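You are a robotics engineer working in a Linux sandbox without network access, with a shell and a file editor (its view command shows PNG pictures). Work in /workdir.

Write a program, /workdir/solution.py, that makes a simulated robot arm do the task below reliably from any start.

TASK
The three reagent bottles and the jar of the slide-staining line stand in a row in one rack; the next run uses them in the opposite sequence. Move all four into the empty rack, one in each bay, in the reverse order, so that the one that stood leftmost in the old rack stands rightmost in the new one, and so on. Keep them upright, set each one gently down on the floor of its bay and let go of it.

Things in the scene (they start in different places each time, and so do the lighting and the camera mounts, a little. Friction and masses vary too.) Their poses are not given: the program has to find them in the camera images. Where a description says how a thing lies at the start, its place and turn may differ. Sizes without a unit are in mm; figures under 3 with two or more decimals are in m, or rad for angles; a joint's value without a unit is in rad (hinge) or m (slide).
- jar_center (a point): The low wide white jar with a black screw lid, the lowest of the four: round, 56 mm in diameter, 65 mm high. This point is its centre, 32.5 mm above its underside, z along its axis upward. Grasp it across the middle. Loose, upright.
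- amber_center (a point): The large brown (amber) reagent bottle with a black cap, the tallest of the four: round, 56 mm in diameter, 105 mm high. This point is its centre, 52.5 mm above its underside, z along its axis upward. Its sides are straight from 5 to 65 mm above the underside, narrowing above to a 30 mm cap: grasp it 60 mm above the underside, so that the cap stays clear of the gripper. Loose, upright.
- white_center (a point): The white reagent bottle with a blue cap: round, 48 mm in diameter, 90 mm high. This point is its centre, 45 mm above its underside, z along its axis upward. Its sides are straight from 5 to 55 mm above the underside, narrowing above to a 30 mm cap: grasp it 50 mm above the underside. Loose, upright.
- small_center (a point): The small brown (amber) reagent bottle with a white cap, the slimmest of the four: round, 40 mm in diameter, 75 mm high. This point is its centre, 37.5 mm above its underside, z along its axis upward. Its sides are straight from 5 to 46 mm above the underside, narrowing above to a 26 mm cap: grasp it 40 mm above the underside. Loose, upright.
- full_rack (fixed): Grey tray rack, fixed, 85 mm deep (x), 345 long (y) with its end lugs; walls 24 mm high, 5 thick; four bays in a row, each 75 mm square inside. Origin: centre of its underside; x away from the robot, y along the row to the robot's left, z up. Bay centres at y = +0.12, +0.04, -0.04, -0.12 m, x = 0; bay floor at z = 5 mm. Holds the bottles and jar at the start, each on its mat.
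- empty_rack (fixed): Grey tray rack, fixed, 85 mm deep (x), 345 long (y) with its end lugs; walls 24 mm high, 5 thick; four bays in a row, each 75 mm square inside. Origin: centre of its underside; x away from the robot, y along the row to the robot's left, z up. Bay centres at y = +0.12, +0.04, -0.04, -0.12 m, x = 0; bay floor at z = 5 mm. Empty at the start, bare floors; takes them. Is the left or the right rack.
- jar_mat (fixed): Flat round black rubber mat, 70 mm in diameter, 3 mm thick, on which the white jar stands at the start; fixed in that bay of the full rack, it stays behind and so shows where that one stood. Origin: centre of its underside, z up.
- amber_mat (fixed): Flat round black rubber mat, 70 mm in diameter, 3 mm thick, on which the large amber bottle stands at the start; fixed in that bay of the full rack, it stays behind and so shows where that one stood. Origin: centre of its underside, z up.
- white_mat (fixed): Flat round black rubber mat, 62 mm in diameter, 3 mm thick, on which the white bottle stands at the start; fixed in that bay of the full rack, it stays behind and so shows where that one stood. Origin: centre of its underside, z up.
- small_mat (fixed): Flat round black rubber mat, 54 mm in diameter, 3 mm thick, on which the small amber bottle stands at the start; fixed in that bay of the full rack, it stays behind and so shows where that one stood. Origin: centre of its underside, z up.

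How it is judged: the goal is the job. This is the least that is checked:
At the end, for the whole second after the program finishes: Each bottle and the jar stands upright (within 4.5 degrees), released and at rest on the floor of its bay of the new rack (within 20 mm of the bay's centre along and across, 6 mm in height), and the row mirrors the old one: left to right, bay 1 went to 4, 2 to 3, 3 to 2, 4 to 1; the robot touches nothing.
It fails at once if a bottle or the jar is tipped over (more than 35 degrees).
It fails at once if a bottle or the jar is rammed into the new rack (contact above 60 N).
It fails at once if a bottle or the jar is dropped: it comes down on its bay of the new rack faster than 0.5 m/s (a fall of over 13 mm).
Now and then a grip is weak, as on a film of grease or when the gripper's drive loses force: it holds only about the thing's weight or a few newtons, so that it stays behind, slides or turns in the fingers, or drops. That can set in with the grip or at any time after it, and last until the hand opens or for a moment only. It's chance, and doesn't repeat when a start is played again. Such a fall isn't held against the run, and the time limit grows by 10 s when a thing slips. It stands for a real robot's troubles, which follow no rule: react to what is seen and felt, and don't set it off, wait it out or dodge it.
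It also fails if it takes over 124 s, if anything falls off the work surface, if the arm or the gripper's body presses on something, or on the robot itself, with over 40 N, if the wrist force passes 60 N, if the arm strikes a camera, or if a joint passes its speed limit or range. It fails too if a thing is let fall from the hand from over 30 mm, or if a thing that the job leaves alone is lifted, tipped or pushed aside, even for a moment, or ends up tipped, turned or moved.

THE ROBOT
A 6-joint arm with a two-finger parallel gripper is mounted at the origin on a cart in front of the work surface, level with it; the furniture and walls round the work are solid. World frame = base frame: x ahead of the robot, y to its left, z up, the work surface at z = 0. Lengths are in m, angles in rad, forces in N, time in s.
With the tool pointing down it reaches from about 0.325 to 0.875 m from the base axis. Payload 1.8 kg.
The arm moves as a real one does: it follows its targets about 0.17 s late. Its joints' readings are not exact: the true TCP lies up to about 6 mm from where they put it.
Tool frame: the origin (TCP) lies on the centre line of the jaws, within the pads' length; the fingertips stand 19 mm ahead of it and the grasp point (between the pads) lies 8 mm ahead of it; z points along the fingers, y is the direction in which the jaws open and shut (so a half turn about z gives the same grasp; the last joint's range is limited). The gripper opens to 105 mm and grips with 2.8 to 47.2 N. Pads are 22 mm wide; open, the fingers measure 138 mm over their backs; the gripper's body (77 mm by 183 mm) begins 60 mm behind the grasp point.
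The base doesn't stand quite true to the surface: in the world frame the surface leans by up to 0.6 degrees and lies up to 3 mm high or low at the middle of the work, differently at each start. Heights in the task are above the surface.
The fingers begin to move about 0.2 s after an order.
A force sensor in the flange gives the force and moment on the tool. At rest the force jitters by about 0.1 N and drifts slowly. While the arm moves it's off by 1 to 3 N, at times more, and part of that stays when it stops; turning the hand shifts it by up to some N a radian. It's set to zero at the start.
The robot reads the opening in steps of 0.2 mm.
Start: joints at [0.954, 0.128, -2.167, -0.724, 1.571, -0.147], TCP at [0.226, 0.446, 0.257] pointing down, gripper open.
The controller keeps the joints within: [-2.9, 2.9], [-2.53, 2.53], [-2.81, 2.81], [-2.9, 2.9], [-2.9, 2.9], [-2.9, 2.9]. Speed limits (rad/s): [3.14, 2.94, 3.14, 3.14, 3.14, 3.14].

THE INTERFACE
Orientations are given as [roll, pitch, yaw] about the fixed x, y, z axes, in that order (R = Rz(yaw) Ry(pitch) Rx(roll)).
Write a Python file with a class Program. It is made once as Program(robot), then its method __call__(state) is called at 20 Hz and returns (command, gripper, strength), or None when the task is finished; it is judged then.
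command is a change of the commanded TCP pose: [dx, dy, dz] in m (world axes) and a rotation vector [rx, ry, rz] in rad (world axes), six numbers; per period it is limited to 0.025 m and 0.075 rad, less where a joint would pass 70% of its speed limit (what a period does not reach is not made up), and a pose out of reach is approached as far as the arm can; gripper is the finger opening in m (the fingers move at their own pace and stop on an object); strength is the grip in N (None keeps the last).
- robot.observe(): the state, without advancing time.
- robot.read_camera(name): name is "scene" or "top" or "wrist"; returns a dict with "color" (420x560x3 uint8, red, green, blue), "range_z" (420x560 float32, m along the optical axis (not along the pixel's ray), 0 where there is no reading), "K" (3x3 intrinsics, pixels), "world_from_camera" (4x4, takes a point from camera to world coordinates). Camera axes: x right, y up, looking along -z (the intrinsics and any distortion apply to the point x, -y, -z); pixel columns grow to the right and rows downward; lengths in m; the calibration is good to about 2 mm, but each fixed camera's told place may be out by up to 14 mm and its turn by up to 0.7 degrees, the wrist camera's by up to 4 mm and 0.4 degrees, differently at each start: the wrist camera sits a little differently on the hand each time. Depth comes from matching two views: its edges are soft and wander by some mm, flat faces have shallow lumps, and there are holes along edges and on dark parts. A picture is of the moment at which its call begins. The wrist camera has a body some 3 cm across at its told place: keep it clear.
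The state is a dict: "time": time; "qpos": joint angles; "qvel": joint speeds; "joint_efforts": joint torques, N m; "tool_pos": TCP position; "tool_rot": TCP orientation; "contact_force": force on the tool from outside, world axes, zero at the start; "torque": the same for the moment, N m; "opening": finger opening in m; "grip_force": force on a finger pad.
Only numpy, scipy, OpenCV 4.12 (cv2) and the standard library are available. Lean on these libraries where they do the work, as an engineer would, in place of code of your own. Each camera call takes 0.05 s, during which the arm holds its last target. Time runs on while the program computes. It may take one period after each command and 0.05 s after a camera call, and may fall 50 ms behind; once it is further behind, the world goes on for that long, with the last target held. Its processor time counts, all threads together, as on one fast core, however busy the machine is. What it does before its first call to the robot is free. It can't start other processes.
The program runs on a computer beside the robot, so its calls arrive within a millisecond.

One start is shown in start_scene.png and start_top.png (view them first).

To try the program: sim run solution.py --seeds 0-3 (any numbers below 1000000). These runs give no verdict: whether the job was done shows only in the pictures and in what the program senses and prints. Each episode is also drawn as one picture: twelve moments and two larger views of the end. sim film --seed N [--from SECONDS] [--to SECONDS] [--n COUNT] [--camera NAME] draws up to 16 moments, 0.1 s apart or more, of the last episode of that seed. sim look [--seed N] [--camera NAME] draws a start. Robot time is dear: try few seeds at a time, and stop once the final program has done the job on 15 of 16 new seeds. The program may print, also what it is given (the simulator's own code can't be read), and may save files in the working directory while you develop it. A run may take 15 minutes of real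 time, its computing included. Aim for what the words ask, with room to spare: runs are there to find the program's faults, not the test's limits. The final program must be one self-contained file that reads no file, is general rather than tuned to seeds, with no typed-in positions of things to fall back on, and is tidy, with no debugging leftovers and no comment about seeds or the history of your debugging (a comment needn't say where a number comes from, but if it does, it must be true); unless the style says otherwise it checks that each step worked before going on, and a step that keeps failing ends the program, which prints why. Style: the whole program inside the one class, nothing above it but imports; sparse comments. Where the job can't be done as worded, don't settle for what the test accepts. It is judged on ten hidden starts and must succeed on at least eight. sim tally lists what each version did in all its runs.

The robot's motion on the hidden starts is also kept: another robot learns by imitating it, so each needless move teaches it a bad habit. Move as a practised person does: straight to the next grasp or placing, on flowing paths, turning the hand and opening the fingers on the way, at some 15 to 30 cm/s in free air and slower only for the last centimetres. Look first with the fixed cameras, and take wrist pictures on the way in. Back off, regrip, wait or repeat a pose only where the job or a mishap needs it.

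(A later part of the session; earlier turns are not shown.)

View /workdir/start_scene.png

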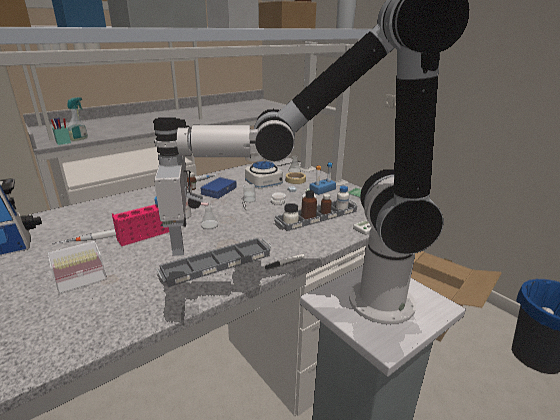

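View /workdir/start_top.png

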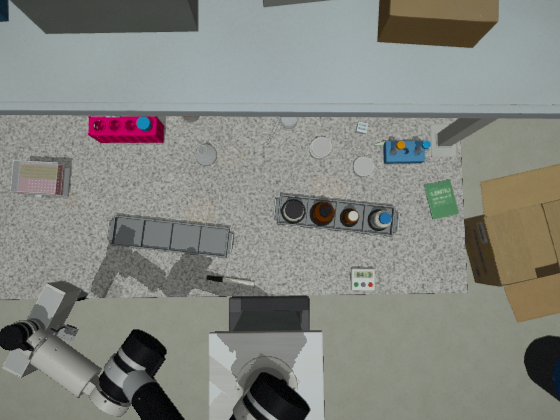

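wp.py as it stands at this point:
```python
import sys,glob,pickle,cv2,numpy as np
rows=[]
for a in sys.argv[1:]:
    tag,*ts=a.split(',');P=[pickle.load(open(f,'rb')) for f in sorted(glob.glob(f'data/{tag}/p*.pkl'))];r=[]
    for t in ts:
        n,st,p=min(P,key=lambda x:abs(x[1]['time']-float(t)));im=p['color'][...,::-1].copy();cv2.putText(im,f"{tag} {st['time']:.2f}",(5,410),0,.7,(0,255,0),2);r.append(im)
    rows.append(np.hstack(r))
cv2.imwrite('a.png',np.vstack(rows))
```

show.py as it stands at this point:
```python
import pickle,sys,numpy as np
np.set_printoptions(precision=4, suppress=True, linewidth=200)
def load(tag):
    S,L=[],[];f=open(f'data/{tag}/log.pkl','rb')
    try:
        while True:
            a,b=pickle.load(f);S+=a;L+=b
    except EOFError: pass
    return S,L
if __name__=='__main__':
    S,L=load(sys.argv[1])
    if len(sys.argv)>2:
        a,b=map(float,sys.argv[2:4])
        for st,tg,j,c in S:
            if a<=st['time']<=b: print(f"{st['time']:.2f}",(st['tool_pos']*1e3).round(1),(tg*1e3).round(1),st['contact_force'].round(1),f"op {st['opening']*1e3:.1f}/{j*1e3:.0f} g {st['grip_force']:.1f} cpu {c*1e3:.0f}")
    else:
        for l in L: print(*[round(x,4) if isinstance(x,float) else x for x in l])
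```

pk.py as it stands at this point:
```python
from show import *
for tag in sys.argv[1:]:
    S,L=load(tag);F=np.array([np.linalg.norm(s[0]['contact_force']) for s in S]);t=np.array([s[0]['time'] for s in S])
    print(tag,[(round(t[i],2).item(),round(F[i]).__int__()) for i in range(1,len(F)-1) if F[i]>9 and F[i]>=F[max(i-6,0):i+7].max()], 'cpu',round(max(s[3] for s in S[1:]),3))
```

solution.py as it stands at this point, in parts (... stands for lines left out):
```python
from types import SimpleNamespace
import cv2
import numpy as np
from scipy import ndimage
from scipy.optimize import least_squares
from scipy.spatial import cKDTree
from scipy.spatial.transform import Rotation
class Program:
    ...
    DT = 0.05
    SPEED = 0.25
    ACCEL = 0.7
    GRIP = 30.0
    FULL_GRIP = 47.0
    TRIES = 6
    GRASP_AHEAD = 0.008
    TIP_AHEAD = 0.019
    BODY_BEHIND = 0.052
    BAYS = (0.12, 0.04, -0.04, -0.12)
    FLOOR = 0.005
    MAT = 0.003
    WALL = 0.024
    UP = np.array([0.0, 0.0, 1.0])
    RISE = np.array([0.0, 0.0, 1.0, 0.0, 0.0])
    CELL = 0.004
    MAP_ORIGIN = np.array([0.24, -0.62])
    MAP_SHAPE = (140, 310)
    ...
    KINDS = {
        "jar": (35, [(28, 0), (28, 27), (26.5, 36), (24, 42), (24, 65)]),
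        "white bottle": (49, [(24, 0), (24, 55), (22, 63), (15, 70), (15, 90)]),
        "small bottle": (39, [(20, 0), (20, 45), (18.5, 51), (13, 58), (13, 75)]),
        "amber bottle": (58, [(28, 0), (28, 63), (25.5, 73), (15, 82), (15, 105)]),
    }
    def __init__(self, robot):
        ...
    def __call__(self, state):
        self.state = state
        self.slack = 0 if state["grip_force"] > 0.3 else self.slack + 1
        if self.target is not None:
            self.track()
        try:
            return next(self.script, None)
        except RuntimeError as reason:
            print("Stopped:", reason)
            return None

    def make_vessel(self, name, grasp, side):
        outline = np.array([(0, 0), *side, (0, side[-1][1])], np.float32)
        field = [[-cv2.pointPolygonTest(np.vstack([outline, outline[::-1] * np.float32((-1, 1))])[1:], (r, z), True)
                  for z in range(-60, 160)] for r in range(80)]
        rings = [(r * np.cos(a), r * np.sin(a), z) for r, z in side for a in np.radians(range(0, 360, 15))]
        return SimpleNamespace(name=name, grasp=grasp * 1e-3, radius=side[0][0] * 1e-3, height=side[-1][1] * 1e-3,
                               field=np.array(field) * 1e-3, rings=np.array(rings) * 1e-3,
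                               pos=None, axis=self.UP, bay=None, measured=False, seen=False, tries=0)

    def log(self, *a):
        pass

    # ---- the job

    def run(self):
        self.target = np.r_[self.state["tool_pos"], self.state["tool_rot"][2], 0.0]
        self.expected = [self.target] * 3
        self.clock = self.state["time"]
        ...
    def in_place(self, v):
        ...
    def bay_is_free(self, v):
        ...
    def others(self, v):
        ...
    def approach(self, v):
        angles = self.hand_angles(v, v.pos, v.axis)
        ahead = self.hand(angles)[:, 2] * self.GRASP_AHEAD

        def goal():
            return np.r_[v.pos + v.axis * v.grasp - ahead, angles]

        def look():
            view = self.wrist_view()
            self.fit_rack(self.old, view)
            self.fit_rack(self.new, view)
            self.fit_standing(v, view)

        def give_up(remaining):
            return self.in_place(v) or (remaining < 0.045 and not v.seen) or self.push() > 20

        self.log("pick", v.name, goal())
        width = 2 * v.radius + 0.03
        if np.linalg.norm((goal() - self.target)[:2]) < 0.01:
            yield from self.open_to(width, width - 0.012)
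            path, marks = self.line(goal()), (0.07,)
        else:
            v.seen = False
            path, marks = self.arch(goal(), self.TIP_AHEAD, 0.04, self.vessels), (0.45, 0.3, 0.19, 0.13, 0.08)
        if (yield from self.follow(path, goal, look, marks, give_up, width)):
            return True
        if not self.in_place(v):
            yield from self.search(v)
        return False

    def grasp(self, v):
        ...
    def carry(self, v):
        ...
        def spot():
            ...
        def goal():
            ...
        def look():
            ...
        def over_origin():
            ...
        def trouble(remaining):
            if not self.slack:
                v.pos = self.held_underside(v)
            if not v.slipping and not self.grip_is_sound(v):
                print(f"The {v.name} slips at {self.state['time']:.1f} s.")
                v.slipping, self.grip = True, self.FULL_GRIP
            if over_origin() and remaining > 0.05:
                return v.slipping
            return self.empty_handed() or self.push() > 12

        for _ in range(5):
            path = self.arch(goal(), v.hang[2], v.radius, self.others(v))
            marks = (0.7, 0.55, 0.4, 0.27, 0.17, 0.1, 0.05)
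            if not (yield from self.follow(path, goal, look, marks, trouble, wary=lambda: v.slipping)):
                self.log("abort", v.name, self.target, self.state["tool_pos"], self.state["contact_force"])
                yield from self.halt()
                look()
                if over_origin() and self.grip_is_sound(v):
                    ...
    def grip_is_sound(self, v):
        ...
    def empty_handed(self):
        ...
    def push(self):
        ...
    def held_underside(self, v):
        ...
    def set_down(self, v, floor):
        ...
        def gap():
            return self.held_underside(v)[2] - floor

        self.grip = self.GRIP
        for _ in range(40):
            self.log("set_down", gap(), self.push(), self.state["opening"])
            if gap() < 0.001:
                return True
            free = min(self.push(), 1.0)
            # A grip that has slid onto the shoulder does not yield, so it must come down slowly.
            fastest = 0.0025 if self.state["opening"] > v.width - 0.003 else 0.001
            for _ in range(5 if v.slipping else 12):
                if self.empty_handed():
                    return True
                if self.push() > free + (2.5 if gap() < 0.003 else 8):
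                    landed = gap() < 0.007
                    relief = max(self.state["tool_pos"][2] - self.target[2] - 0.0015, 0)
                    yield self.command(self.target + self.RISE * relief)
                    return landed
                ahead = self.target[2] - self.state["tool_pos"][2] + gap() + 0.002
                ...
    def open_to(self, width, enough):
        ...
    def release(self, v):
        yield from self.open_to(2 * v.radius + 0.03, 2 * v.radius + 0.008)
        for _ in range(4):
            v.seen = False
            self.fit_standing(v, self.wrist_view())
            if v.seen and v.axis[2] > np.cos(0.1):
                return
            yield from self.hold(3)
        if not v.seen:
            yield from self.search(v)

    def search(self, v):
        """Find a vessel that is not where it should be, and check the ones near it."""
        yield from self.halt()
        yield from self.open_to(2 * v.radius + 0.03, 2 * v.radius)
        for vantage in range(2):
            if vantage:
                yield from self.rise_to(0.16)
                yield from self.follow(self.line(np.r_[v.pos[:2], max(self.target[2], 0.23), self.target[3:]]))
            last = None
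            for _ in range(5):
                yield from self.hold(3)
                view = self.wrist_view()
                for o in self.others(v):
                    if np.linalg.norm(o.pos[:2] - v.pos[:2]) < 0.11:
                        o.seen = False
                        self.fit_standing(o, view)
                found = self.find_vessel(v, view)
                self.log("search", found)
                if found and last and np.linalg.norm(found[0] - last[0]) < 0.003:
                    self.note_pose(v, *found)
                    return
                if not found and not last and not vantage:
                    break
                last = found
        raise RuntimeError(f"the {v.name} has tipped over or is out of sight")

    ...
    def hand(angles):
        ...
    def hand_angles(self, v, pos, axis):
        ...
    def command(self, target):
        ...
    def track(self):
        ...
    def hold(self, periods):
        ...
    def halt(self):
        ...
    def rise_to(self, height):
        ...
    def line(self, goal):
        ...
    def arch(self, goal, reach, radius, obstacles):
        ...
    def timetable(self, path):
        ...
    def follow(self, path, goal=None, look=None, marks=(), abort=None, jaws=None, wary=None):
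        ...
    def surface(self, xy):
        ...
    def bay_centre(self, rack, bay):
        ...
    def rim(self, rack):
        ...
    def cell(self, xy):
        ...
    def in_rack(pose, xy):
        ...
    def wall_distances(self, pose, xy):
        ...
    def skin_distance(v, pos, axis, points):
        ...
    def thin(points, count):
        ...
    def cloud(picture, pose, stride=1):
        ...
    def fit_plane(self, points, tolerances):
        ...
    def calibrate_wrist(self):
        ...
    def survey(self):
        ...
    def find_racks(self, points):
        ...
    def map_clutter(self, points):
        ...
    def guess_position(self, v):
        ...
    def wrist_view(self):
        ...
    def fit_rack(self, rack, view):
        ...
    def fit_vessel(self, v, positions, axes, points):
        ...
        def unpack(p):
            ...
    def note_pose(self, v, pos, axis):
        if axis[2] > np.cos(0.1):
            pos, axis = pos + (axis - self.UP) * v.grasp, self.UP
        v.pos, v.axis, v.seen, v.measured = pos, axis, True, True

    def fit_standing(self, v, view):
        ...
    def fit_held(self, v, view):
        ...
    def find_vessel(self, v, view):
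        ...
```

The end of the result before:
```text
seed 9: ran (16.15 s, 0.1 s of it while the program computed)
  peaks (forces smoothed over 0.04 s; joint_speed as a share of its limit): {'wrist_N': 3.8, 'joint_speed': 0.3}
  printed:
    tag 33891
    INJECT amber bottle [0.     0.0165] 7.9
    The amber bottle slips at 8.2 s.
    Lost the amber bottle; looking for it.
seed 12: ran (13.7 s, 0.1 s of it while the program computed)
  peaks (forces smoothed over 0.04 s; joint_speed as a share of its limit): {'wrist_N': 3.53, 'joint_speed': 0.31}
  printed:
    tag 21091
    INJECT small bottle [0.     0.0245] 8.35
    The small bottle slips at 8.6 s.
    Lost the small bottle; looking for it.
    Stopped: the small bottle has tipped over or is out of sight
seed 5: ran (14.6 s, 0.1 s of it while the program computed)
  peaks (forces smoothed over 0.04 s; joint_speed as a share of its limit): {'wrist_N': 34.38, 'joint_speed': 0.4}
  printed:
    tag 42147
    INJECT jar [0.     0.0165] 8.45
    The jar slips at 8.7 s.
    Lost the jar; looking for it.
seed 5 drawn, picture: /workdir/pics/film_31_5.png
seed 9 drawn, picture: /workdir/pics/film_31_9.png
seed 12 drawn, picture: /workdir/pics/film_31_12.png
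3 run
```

```bash
cd /workdir; python3 wp.py 33891,8.6,9.5,12 21091,9.1,10,13 42147,9.2,10.2,12; for t in 33891 21091 42147; do echo == $t; python3 show.py $t | awk '$1>8.1&&$1<13.5' | sed 's/np.float64//g' | cut -c1-140 | grep -v rack|head -32; done; python3 pk.py 42147
```

View /workdir/a.png

```text
== 33891
8.2 abort amber bottle [0.517  0.4305 0.0865 1.7428 0.    ] [0.5221 0.4184 0.107 ] [ 0.2396  1.5577 -1.0915]
8.4 fit amber bottle 393 0.5553 6 [-0.0482  0.0008  0.1088] [ 0.3877 -0.0149 -0.9217]
8.8 fit amber bottle 363 0.9592 11 [ 0.5237  0.4008 -0.0006] [0.0178 0.0042 0.9998]
8.8 search (array([ 0.5237,  0.4008, -0.0006]), array([0.0178, 0.0042, 0.9998]))
9.0 fit amber bottle 364 0.9837 11 [ 0.5242  0.4012 -0.0008] [ 0.0108 -0.0019  0.9999]
9.0 search (array([ 0.5242,  0.4012, -0.0008]), array([ 0.0108, -0.0019,  0.9999]))
9.0 angles small bottle ((-3.5999999999999996), ((1.6883090084174002), (0.0))) 1.6883
9.0 pick small bottle [ 0.552  -0.1365  0.0495  1.6883  0.    ]
11.5 fit small bottle 208 0.9296 5 [ 0.5531 -0.1371  0.0046] [0.0196 0.0138 0.9997]
11.75 fit small bottle 323 0.9512 4 [ 0.5537 -0.1374  0.0044] [0.0034 0.0053 1.    ]
11.95 fit small bottle 396 0.9676 3 [ 0.5531 -0.1371  0.0046] [ 0.013  -0.0017  0.9999]
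13.1 closed small bottle 0.0388 [ 0.5531 -0.1375  0.0516  1.6883  0.    ] [ 0.5527 -0.1363  0.0525]
13.1 angles small bottle ((-3.2143879255542878), ((1.745828458291438), (0.0))) 1.7458
== 21091
8.25 fit small bottle 384 0.9614 5 [-0.0005  0.0008  0.0488] [ 0.0022 -0.012  -0.9999]
8.65 fit small bottle 356 0.7784 15 [ 0.014  -0.0004  0.0696] [-0.4033  0.0215 -0.9148]
8.65 abort small bottle [0.4553 0.3363 0.0575 1.4198 0.    ] [0.4573 0.3395 0.0705] [-0.0146 -0.3508  0.1325]
8.9 fit small bottle 357 0.5387 10 [-0.0259  0.0017  0.0936] [ 0.1876 -0.0511 -0.9809]
9.3 fit small bottle 362 0.7711 15 [0.4625 0.3601 0.0062] [-0.2015 -0.8729  0.4444]
9.3 search None
11.55 search None
11.75 search None
11.95 search None
12.15 search None
12.35 search None
== 42147
8.3 fit jar 384 0.9743 4 [ 0.0003 -0.0002  0.044 ] [-0.0096  0.0034 -0.9999]
8.5 fit jar 391 0.9621 4 [ 0.0001 -0.0001  0.044 ] [-0.0081  0.0007 -1.    ]
8.75 abort jar [0.6028 0.3361 0.0633 0.4363 0.    ] [0.605  0.326  0.0829] [ 3.2632  0.0044 -0.0035]
8.95 fit jar 372 0.9947 10 [-0.0051  0.0157  0.0633] [-0.0007  0.0087 -1.    ]
9.35 fit jar 372 0.9735 7 [0.6003 0.3264 0.0045] [0.0058 0.0632 0.998 ]
9.35 search (array([0.6003, 0.3264, 0.0045]), array([0.0058, 0.0632, 0.998 ]))
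9.55 fit jar 381 0.9819 6 [0.6004 0.3266 0.0031] [ 0.0002 -0.0143  0.9999]
9.55 search (array([0.6004, 0.3266, 0.0031]), array([ 0.0002, -0.0143,  0.9999]))
9.55 angles amber bottle ((-3.5999999999999996), ((1.4887366211193573), (0.0))) 1.4887
9.55 pick amber bottle [ 0.4253 -0.2324  0.0681  1.4887  0.    ]
12.15 fit amber bottle 204 0.9665 11 [ 0.4231 -0.2324  0.0161] [ 0.0648 -0.0329  0.9974]
12.35 fit amber bottle 310 0.9714 4 [ 0.4246 -0.2322  0.0026] [ 0.0088 -0.0156  0.9998]
12.55 fit amber bottle 333 0.9615 4 [ 0.4245 -0.2314  0.0025] [ 0.0076 -0.0186  0.9998]
42147 [(9.35, 42)] cpu 0.047
```

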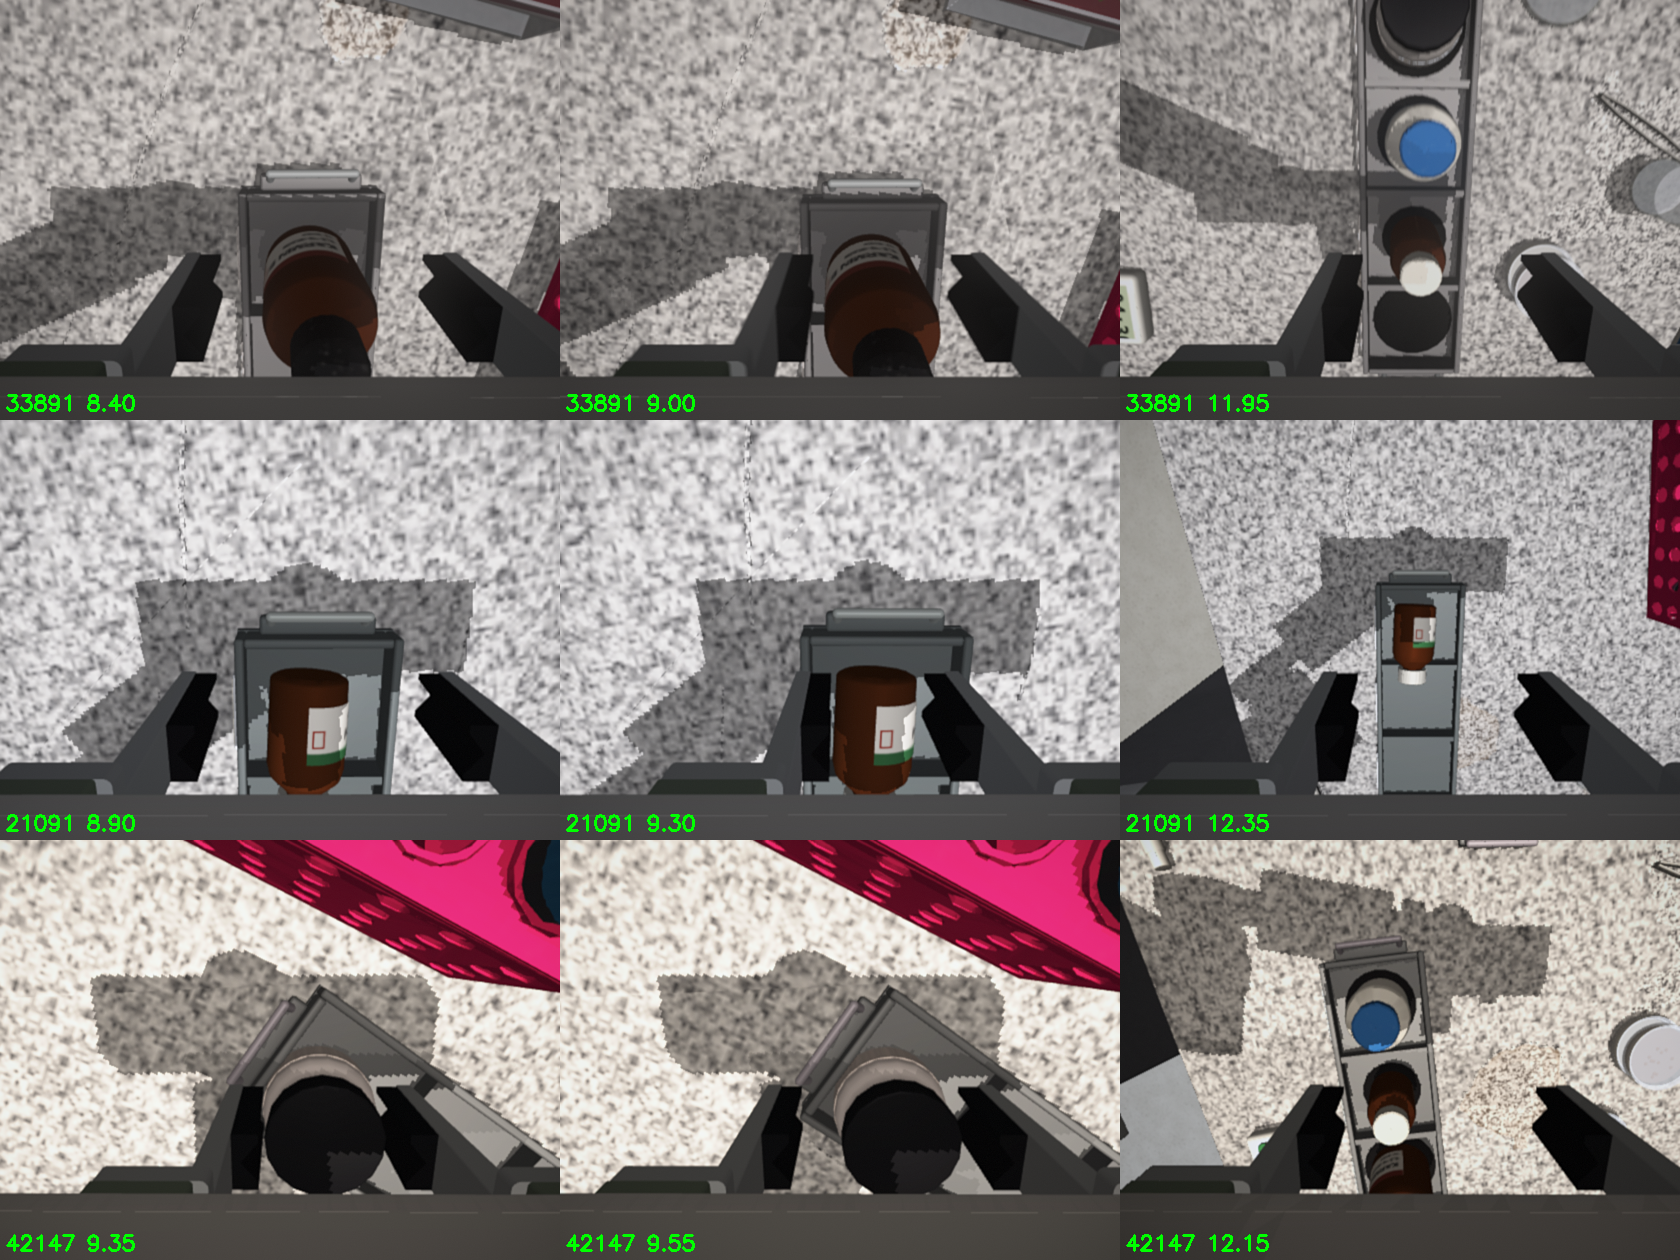

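```bash
cd /workdir; python3 - <<'E'
s=open('solution.py').read()
a='''        yield from self.halt()
        yield from self.open_to(2 * v.radius + 0.03, 2 * v.radius)
'''
assert a in s
s=s.replace(a,'''        yield from self.open_to(2 * v.radius + 0.03, 2 * v.radius + 0.008)
''')
a='''        if not self.in_place(v):
            yield from self.search(v)
'''
assert a in s
s=s.replace(a,'''        if not self.in_place(v):
            yield from self.halt()
            yield from self.search(v)
''')
a=s.index("        outline = np.array([(0, 0), *side");b=s.index("        rings = ")
s=s[:a]+'''        section = np.float32(side + [(-r, z) for r, z in reversed(side)])
        field = [[-cv2.pointPolygonTest(section, (r, z), True) for z in range(-60, 160)] for r in range(80)]
'''+s[b:]
open('src.py','w').write(s)
E
sed -i 's/solution.py > dev.py/src.py > dev.py/' mk.sh
cat > strip.py <<'E'
s=open('src.py').read().replace('''    def log(self, *a):
        pass

''','')
open('solution.py','w').write(''.join(l for l in s.splitlines(True) if 'self.log(' not in l))
E
python3 strip.py; ./mk.sh; sim run dev.py --seeds 20-23 | tee o.txt | grep -v drawn
cat > traj.py <<'E'
from show import *
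import cv2
ims=[]
for tag in sys.argv[1:]:
    S,L=load(tag);P=np.array([s[0]['tool_pos'] for s in S]);t=np.array([s[0]['time'] for s in S]);o=np.array([s[0]['grip_force'] for s in S])
    im=np.full((300,1900,3),255,np.uint8);v=np.linalg.norm(np.diff(P,axis=0),axis=1)/np.diff(t)
    for i in range(len(P)-1):
        c=(0,0,255) if o[i]>1 else (255,0,0)
        cv2.line(im,(int(480-P[i,1]*1e3),int(290-P[i,2]*1e3)),(int(480-P[i+1,1]*1e3),int(290-P[i+1,2]*1e3)),c)
        if i:cv2.line(im,(int(950+t[i-1]*25),int(290-v[i-1]*800)),(int(950+t[i]*25),int(290-v[i]*800)),c)
    cv2.line(im,(950,50),(1900,50),(0,0,0));ims.append(im)
    for l in L:
        if l[1]=='released' and l[-1]:
            k=np.argmin(abs(t-l[0]));m=(t<l[0])&(t>l[0]-1.6)&(P[:,2]<P[k,2]+.021)
            print(tag,l[2],(l[3]*1e3).round(1),'max lateral dev in bay',(np.abs(P[m,:2]-P[k,:2]+l[3][:2]).max(0)*1e3).round(1))
cv2.imwrite('a.png',np.vstack(ims))
E
T=$(grep tag o.txt | awk '{print $2}'); python3 traj.py $T; python3 pk.py $T
```

View /workdir/a.png

```text
seed 20: ran (33.89 s, 0.09 s of it while the program computed)
  peaks (forces smoothed over 0.04 s; joint_speed as a share of its limit): {'wrist_N': 10.61, 'joint_speed': 0.37}
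  printed:
    tag 27139
    The small bottle slips at 5.6 s.
    All four stand in the new rack, in reverse order.
seed 21: ran (33.7 s, 0.1 s of it while the program computed)
  peaks (forces smoothed over 0.04 s; joint_speed as a share of its limit): {'wrist_N': 7.75, 'joint_speed': 0.24}
  printed:
    tag 84035
    The jar slips at 3.2 s.
    The white bottle slips at 15.2 s.
    All four stand in the new rack, in reverse order.
seed 22: ran (34.19 s, 0.09 s of it while the program computed)
  peaks (forces smoothed over 0.04 s; joint_speed as a share of its limit): {'wrist_N': 7.74, 'joint_speed': 0.32}
  printed:
    tag 53795
    All four stand in the new rack, in reverse order.
seed 23: ran (35.66 s, 0.11 s of it while the program computed)
  peaks (forces smoothed over 0.04 s; joint_speed as a share of its limit): {'wrist_N': 6.25, 'joint_speed': 0.29}
  printed:
    tag 57699
    All four stand in the new rack, in reverse order.
4 run
27139 small bottle [0.7 0.8 0.3] max lateral dev in bay [1.9 2.2]
27139 amber bottle [-0.1  0.3  0.6] max lateral dev in bay [0.8 1.9]
27139 jar [-0.1  1.   0. ] max lateral dev in bay [2.  1.6]
27139 white bottle [0.  0.7 0.2] max lateral dev in bay [2.4 1.4]
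84035 jar [1.8 0.3 0.4] max lateral dev in bay [2.  2.7]
84035 white bottle [1.7 0.8 0.5] max lateral dev in bay [2.1 2.9]
84035 amber bottle [ 2.4 -0.   0.8] max lateral dev in bay [2.7 3.8]
84035 small bottle [ 2.  -0.4  0.4] max lateral dev in bay [2.3 3. ]
53795 white bottle [ 1.4  1.1 -0. ] max lateral dev in bay [1.7 2.7]
53795 jar [ 1.   0.9 -0. ] max lateral dev in bay [1.2 2.7]
53795 amber bottle [1.5 0.4 0.4] max lateral dev in bay [1.6 3.7]
53795 small bottle [ 0.5  0.8 -0.1] max lateral dev in bay [2.2 2.7]
57699 small bottle [0.8 0.  0. ] max lateral dev in bay [1.1 2.3]
57699 white bottle [ 0.3  0.5 -0. ] max lateral dev in bay [0.5 3.8]
57699 jar [ 0.9  0.2 -0.1] max lateral dev in bay [1.6 3.4]
57699 amber bottle [0.2 1.6 0.2] max lateral dev in bay [0.9 3.5]
27139 [(13.14, 9), (20.29, 13), (26.49, 10), (31.34, 10)] cpu 0.017
84035 [] cpu 0.025
53795 [] cpu 0.021
57699 [] cpu 0.02
```

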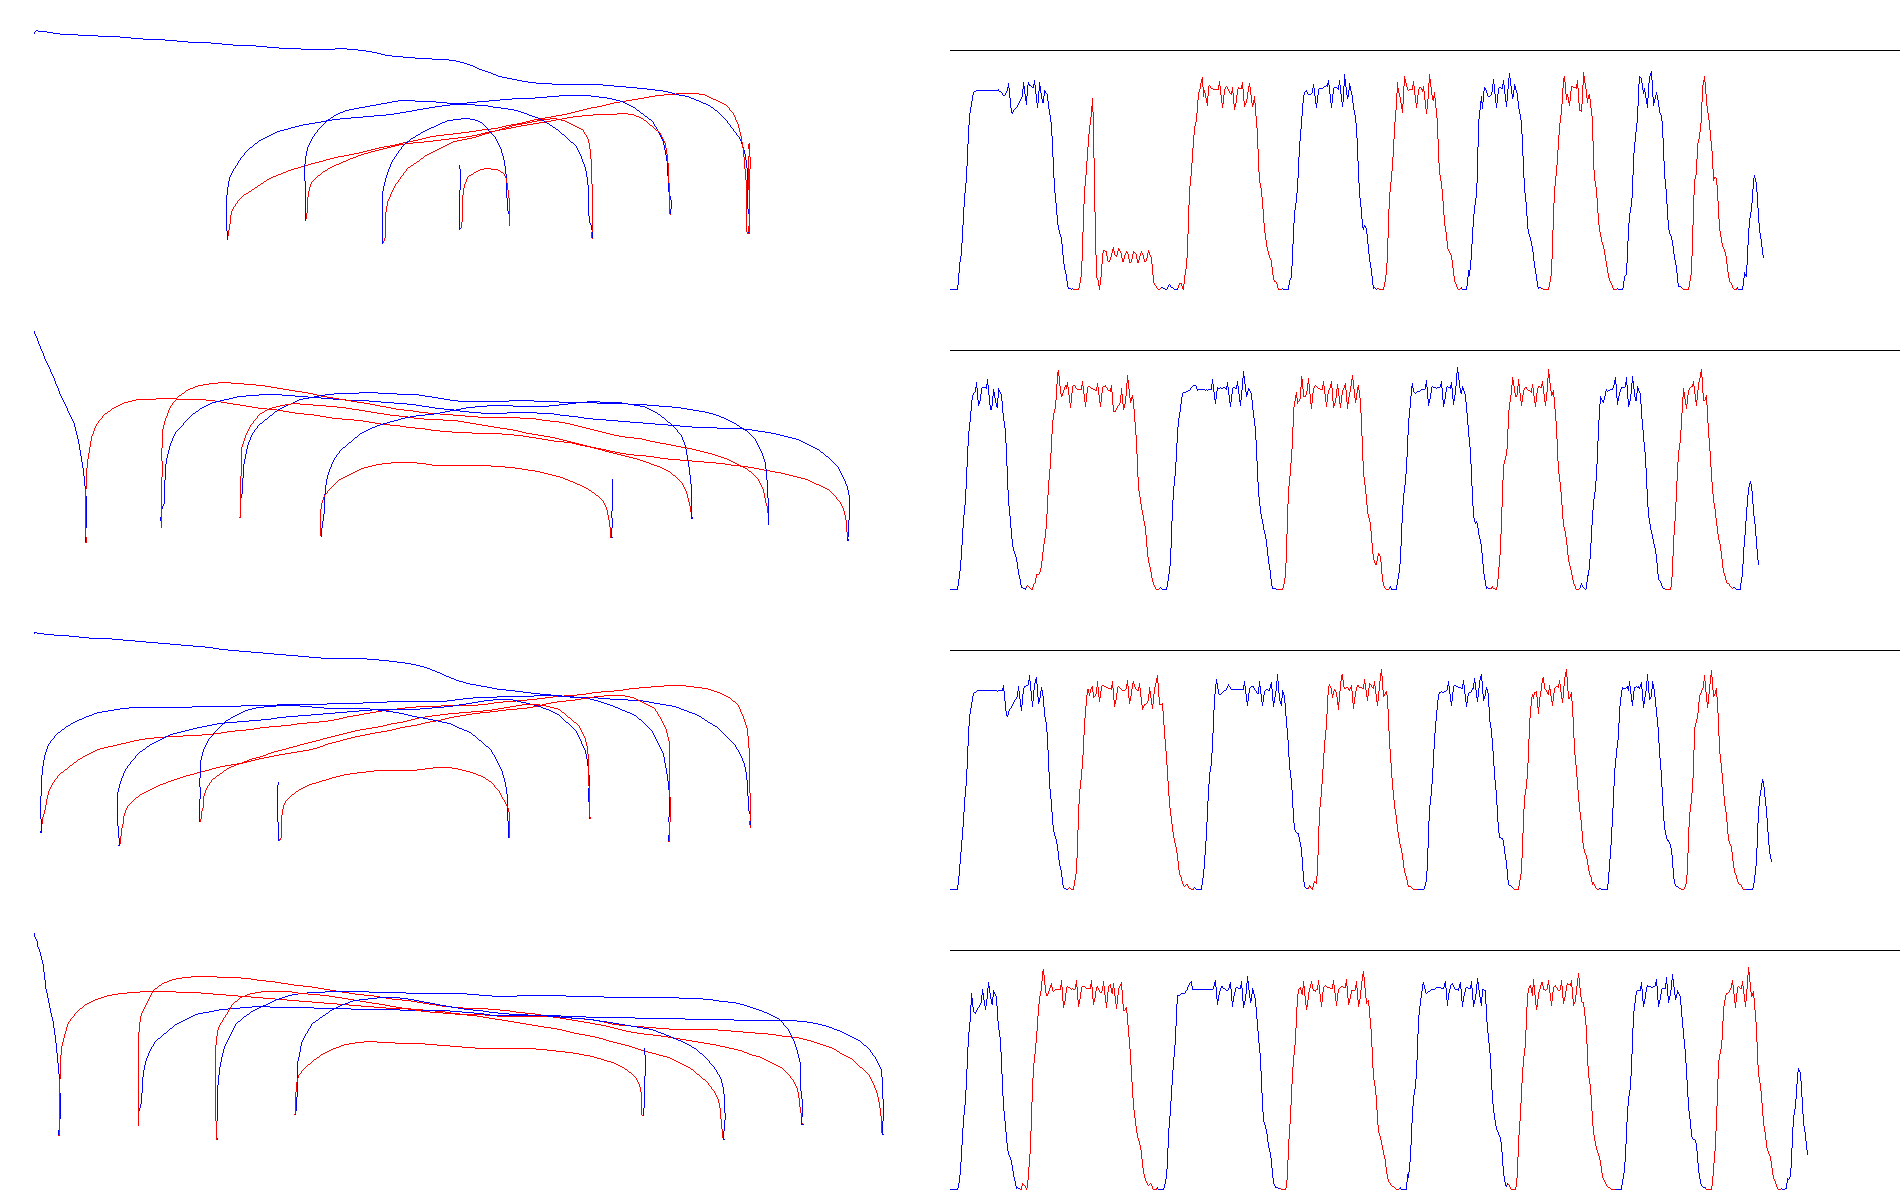

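```bash
cd /workdir; python3 - <<'E'
s=open('src.py').read()
a='''            # A grip that has slid onto the shoulder does not yield, so it must come down slowly.
            fastest = 0.0025 if self.state["opening"] > v.width - 0.003 else 0.001
'''
assert a in s
s=s.replace(a,'')
a='''                ahead = self.target[2]'''
s=s.replace(a,'''                # A grip that has slid onto the shoulder does not yield, so it must come down slowly.
                on_shoulder = self.state["opening"] < v.width - 0.003
                fastest = 0.001 if on_shoulder else np.interp(gap(), (0.025, 0.05), (0.0025, 0.007))
'''+a)
open('src.py','w').write(s)
E
python3 strip.py; cat > nb.py <<'E'
from show import *
import solution
from scipy.spatial.transform import Rotation as R
p=solution.Program(None);V={v.name:v for v in p.vessels}
for tag in sys.argv[1:]:
    S,L=load(tag);old={};new={};tc={};tr={}
    for i,l in enumerate(L):
        if l[1]=='closed': old[l[2]]=l[5]-[0,0,V[l[2]].grasp+.009];tc[l[2]]=l[0]
        if l[1]=='released' and l[-1]: new[l[2]]=L[i-1][6];tr[l[2]]=l[0]
    w=[(9,),(9,)]
    for st,*_ in S:
        t=st['time'];H=R.from_euler('xyz',st['tool_rot']).as_matrix();o=st['opening']/2
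        held=[n for n in V if tc[n]<=t<=tr[n]]
        F=np.array([(x,s*y,.019) for x in(-.011,0,.011) for y in (o,o+.016) for s in(1,-1)])@H.T+st['tool_pos']
        for n,v in V.items():
            if n in held: continue
            pos=old[n] if t<tc[n] else new[n]
            if np.linalg.norm(pos[:2]-st['tool_pos'][:2])>.12: continue
            if np.linalg.norm(pos[:2]-st['tool_pos'][:2])>.004 and st['opening']>.069: w[0]=min(w[0],(p.skin_distance(v,pos,p.UP,F).min().round(4),t,n))
            if held and st['grip_force']>1:
                h=V[held[0]];B=np.vstack([h.rings,h.rings[:24]+[0,0,.015]])+st['tool_pos']-[0,0,h.grasp+.009]
                w[1]=min(w[1],(p.skin_distance(v,pos,p.UP,np.vstack([B,F])).min().round(4),t,n))
    print(tag,w)
E
python3 nb.py $(grep tag o.txt | awk '{print $2}') 62563 2>&1 | sed 's/np.float64//g'; awk 'length>120' solution.py; sed -n 60,260p solution.py
```

```text
27139 [((0.0153), 28.6417, 'white bottle'), ((0.0213), 17.7417, 'jar')]
84035 [((0.0131), 21.0, 'amber bottle'), ((0.0242), 5.2, 'amber bottle')]
53795 [((0.0141), 13.6417, 'jar'), ((0.0224), 14.4417, 'amber bottle')]
57699 [((0.0132), 21.7083, 'jar'), ((0.0232), 22.7583, 'amber bottle')]
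Traceback (most recent call last):
  File "/workdir/nb.py", line 13, in <module>
    held=[n for n in V if tc[n]<=t<=tr[n]]
                          ~~^^^
KeyError: 'jar'
        except RuntimeError as reason:
            print("Stopped:", reason)
            return None

    def make_vessel(self, name, grasp, side):
        section = np.float32(side + [(-r, z) for r, z in reversed(side)])
        field = [[-cv2.pointPolygonTest(section, (r, z), True) for z in range(-60, 160)] for r in range(80)]
        rings = [(r * np.cos(a), r * np.sin(a), z) for r, z in side for a in np.radians(range(0, 360, 15))]
        return SimpleNamespace(name=name, grasp=grasp * 1e-3, radius=side[0][0] * 1e-3, height=side[-1][1] * 1e-3,
                               field=np.array(field) * 1e-3, rings=np.array(rings) * 1e-3,
                               pos=None, axis=self.UP, bay=None, measured=False, seen=False, tries=0)

    # ---- the job

    def run(self):
        self.target = np.r_[self.state["tool_pos"], self.state["tool_rot"][2], 0.0]
        self.expected = [self.target] * 3
        self.clock = self.state["time"]
        self.jaws = self.state["opening"]
        self.calibrate_wrist()
        self.survey()
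        outermost_first = sorted(self.vessels, key=lambda v: -abs(v.pos[1] - self.new.pose[1]))
        while waiting := [v for v in outermost_first if not self.in_place(v)]:
            v = next((v for v in waiting if self.bay_is_free(v)), None)
            if v is None:
                raise RuntimeError("the remaining vessels block each other's bays")
            v.tries += 1
            if v.tries > self.TRIES:
                raise RuntimeError(f"the {v.name} is not in its bay after {self.TRIES} tries")
            if (yield from self.approach(v)) and (yield from self.grasp(v)):
                yield from self.carry(v)
        yield from self.rise_to(v.pos[2] + v.height + self.TIP_AHEAD + 0.015)
        print("All four stand in the new rack, in reverse order.")

    def in_place(self, v):
        xy = self.bay_centre(self.new, v.bay)
        return (v.seen and np.linalg.norm(v.pos[:2] - xy) < 0.016 and v.axis[2] > np.cos(0.1)
                and abs(v.pos[2] - self.surface(xy) - self.FLOOR) < 0.005)

    def bay_is_free(self, v):
        xy = self.bay_centre(self.new, v.bay)
        return all(np.linalg.norm(o.pos[:2] - xy) > o.radius + v.radius for o in self.others(v))

    def others(self, v):
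        return [o for o in self.vessels if o is not v]

    def approach(self, v):
        angles = self.hand_angles(v, v.pos, v.axis)
        ahead = self.hand(angles)[:, 2] * self.GRASP_AHEAD

        def goal():
            return np.r_[v.pos + v.axis * v.grasp - ahead, angles]

        def look():
            view = self.wrist_view()
            self.fit_rack(self.old, view)
            self.fit_rack(self.new, view)
            self.fit_standing(v, view)

        def give_up(remaining):
            return self.in_place(v) or (remaining < 0.045 and not v.seen) or self.push() > 20

        width = 2 * v.radius + 0.03
        if np.linalg.norm((goal() - self.target)[:2]) < 0.01:
            yield from self.open_to(width, width - 0.012)
            path, marks = self.line(goal()), (0.07,)
        else:
            v.seen = False
            path, marks = self.arch(goal(), self.TIP_AHEAD, 0.04, self.vessels), (0.45, 0.3, 0.19, 0.13, 0.08)
        if (yield from self.follow(path, goal, look, marks, give_up, width)):
            return True
        if not self.in_place(v):
            yield from self.halt()
            yield from self.search(v)
        return False

    def grasp(self, v):
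        self.jaws, self.grip = 0.0, self.GRIP
        start = self.state["opening"]
        for _ in range(25):
            before = self.state["opening"]
            yield self.command(self.target)
            stalled = before < start - 0.004 and before - self.state["opening"] < 0.0005
            if stalled or self.state["grip_force"] > 0.8 * self.GRIP:
                break
        v.width = self.state["opening"]
        if abs(v.width - 2 * v.radius) > 0.007 or self.state["grip_force"] < 0.7 * self.GRIP:
            print(f"Poor grip on the {v.name}; taking it anew.")
            yield from self.release(v)
            return False
        hand = self.hand(self.target[3:])
        v.hang = (v.pos - self.state["tool_pos"]) @ hand * (1, 0, 1)
        v.lean = 0.0
        v.first_hang, v.slipping = v.hang, False
        return True

    def carry(self, v):
        origin, old_floor = self.target.copy(), v.pos[2]

        def spot():
            xy = self.bay_centre(self.new, v.bay)
            return np.r_[xy, self.surface(xy) + self.FLOOR]

        yaw = self.hand_angles(v, spot(), self.UP)[0]

        def goal():
            angles = (yaw, v.lean if abs(v.lean) > 0.06 else 0.0)
            return np.r_[spot() - self.hand(angles) @ v.hang + self.UP * 0.008 * v.slipping, angles]

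        def look():
            view = self.wrist_view()
            self.fit_rack(self.new, view)
            self.fit_held(v, view)

        def over_origin():
            return np.linalg.norm((self.target - origin)[:2]) < 0.015

        def trouble(remaining):
            if not self.slack:
                v.pos = self.held_underside(v)
            if not v.slipping and not self.grip_is_sound(v):
                print(f"The {v.name} slips at {self.state['time']:.1f} s.")
                v.slipping, self.grip = True, self.FULL_GRIP
            if over_origin() and remaining > 0.05:
                return v.slipping
            return self.empty_handed() or self.push() > 12

        for _ in range(5):
            path = self.arch(goal(), v.hang[2], v.radius, self.others(v))
            marks = (0.7, 0.55, 0.4, 0.27, 0.17, 0.1, 0.05)
            if not (yield from self.follow(path, goal, look, marks, trouble, wary=lambda: v.slipping)):
                yield from self.halt()
                look()
                if over_origin() and self.grip_is_sound(v):
                    v.slipping = False
                    continue
            at_bay = np.linalg.norm((self.target - goal())[:2]) < 0.015
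            if self.empty_handed():
                break
            if (at_bay or over_origin()) and (yield from self.set_down(v, spot()[2] if at_bay else old_floor)):
                break
            yield from self.rise_to(self.target[2] + 0.03)
            look()
        else:
            raise RuntimeError(f"something keeps the {v.name} from its bay")
        if self.empty_handed():
            print(f"Lost the {v.name}; looking for it.")
            yield from self.search(v)
        else:
            v.pos, v.axis = self.held_underside(v), self.UP if at_bay else v.axis
            yield from self.release(v)

    def grip_is_sound(self, v):
        return (self.state["grip_force"] > 0.7 * self.GRIP and self.state["opening"] > v.width - 0.003
                and v.hang[2] < v.first_hang[2] + 0.005)

    def empty_handed(self):
        return self.state["opening"] < 0.018 or self.slack > 1

    def push(self):
        return self.state["contact_force"][2]

    def held_underside(self, v):
        hand = Rotation.from_euler("xyz", self.state["tool_rot"]).as_matrix()
        return self.state["tool_pos"] + hand @ v.hang

    def set_down(self, v, floor):
        """Lower the held vessel until it is felt or seen to stand; False if something else stops it."""
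        def gap():
            return self.held_underside(v)[2] - floor

        self.grip = self.GRIP
        for _ in range(40):
            if gap() < 0.001:
                return True
            free = min(self.push(), 1.0)
            for _ in range(5 if v.slipping else 12):
                if self.empty_handed():
                    return True
                if self.push() > free + (2.5 if gap() < 0.003 else 8):
                    landed = gap() < 0.007
                    relief = max(self.state["tool_pos"][2] - self.target[2] - 0.0015, 0)
                    yield self.command(self.target + self.RISE * relief)
                    return landed
                # A grip that has slid onto the shoulder does not yield, so it must come down slowly.
                on_shoulder = self.state["opening"] < v.width - 0.003
                fastest = 0.001 if on_shoulder else np.interp(gap(), (0.025, 0.05), (0.0025, 0.007))
                ahead = self.target[2] - self.state["tool_pos"][2] + gap() + 0.002
                yield self.command(self.target - self.RISE * np.clip(0.4 * ahead, 0.00015, fastest))
            self.fit_held(v, self.wrist_view())
        return False

    def open_to(self, width, enough):
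        self.jaws = width
        for _ in range(40):
            if self.state["opening"] > enough:
                return
            yield self.command(self.target)
        raise RuntimeError("the fingers do not open")

    def release(self, v):
```

```bash
cd /workdir; python3 - <<'E'
s=open('src.py').read()
def rep(a,b):
    global s
    assert s.count(a)==1,a
    s=s.replace(a,b)
rep("abs(v.pos[2] - self.surface(xy) - self.FLOOR) < 0.005","abs(v.level - self.FLOOR) < 0.004")
rep("        v.pos, v.axis, v.seen, v.measured = pos, axis, True, True\n","        v.pos, v.axis, v.level = pos, axis, pos[2] - self.surface(pos[:2])\n        v.seen = v.measured = True\n")
rep('state["grip_force"] > 0.3 else','state["grip_force"] > 0.1 else')
rep("pos=None, axis=self.UP, bay=None,","pos=None, axis=self.UP, level=None, bay=None,")
open('src.py','w').write(s)
E
python3 strip.py; sim run solution.py --seeds 100-107
```

```text
seed 100: ran (33.75 s, 0.1 s of it while the program computed)
  peaks (forces smoothed over 0.04 s; joint_speed as a share of its limit): {'wrist_N': 5.92, 'joint_speed': 0.33}
  printed:
    All four stand in the new rack, in reverse order.
seed 101: ran (32.55 s, 0.1 s of it while the program computed)
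  peaks (forces smoothed over 0.04 s; joint_speed as a share of its limit): {'wrist_N': 5.87, 'joint_speed': 0.31}
  printed:
    All four stand in the new rack, in reverse order.
seed 102: ran (32.75 s, 0.1 s of it while the program computed)
  peaks (forces smoothed over 0.04 s; joint_speed as a share of its limit): {'wrist_N': 7.21, 'joint_speed': 0.32}
  printed:
    The amber bottle slips at 12.2 s.
    All four stand in the new rack, in reverse order.
seed 103: ran (33.34 s, 0.09 s of it while the program computed)
  peaks (forces smoothed over 0.04 s; joint_speed as a share of its limit): {'wrist_N': 5.08, 'joint_speed': 0.34}
  printed:
    All four stand in the new rack, in reverse order.
seed 104: ran (29.94 s, 0.09 s of it while the program computed)
  peaks (forces smoothed over 0.04 s; joint_speed as a share of its limit): {'wrist_N': 7.18, 'joint_speed': 0.26}
  printed:
    All four stand in the new rack, in reverse order.
seed 105: ran (32.33 s, 0.08 s of it while the program computed)
  peaks (forces smoothed over 0.04 s; joint_speed as a share of its limit): {'wrist_N': 8.37, 'joint_speed': 0.32}
  printed:
    All four stand in the new rack, in reverse order.
seed 106: ran (32.99 s, 0.09 s of it while the program computed)
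  peaks (forces smoothed over 0.04 s; joint_speed as a share of its limit): {'wrist_N': 8.29, 'joint_speed': 0.27}
  printed:
    The small bottle slips at 14.1 s.
    All four stand in the new rack, in reverse order.
seed 107: ran (29.43 s, 0.08 s of it while the program computed)
  peaks (forces smoothed over 0.04 s; joint_speed as a share of its limit): {'wrist_N': 9.13, 'joint_speed': 0.34}
  printed:
    All four stand in the new rack, in reverse order.
seed 100 drawn, picture: /workdir/pics/film_43_100.png
seed 101 drawn, picture: /workdir/pics/film_43_101.png
seed 102 drawn, picture: /workdir/pics/film_43_102.png
seed 103 drawn, picture: /workdir/pics/film_43_103.png
seed 104 drawn, picture: /workdir/pics/film_43_104.png
seed 105 drawn, picture: /workdir/pics/film_43_105.png
seed 106 drawn, picture: /workdir/pics/film_43_106.png
seed 107 drawn, picture: /workdir/pics/film_43_107.png
8 run
```

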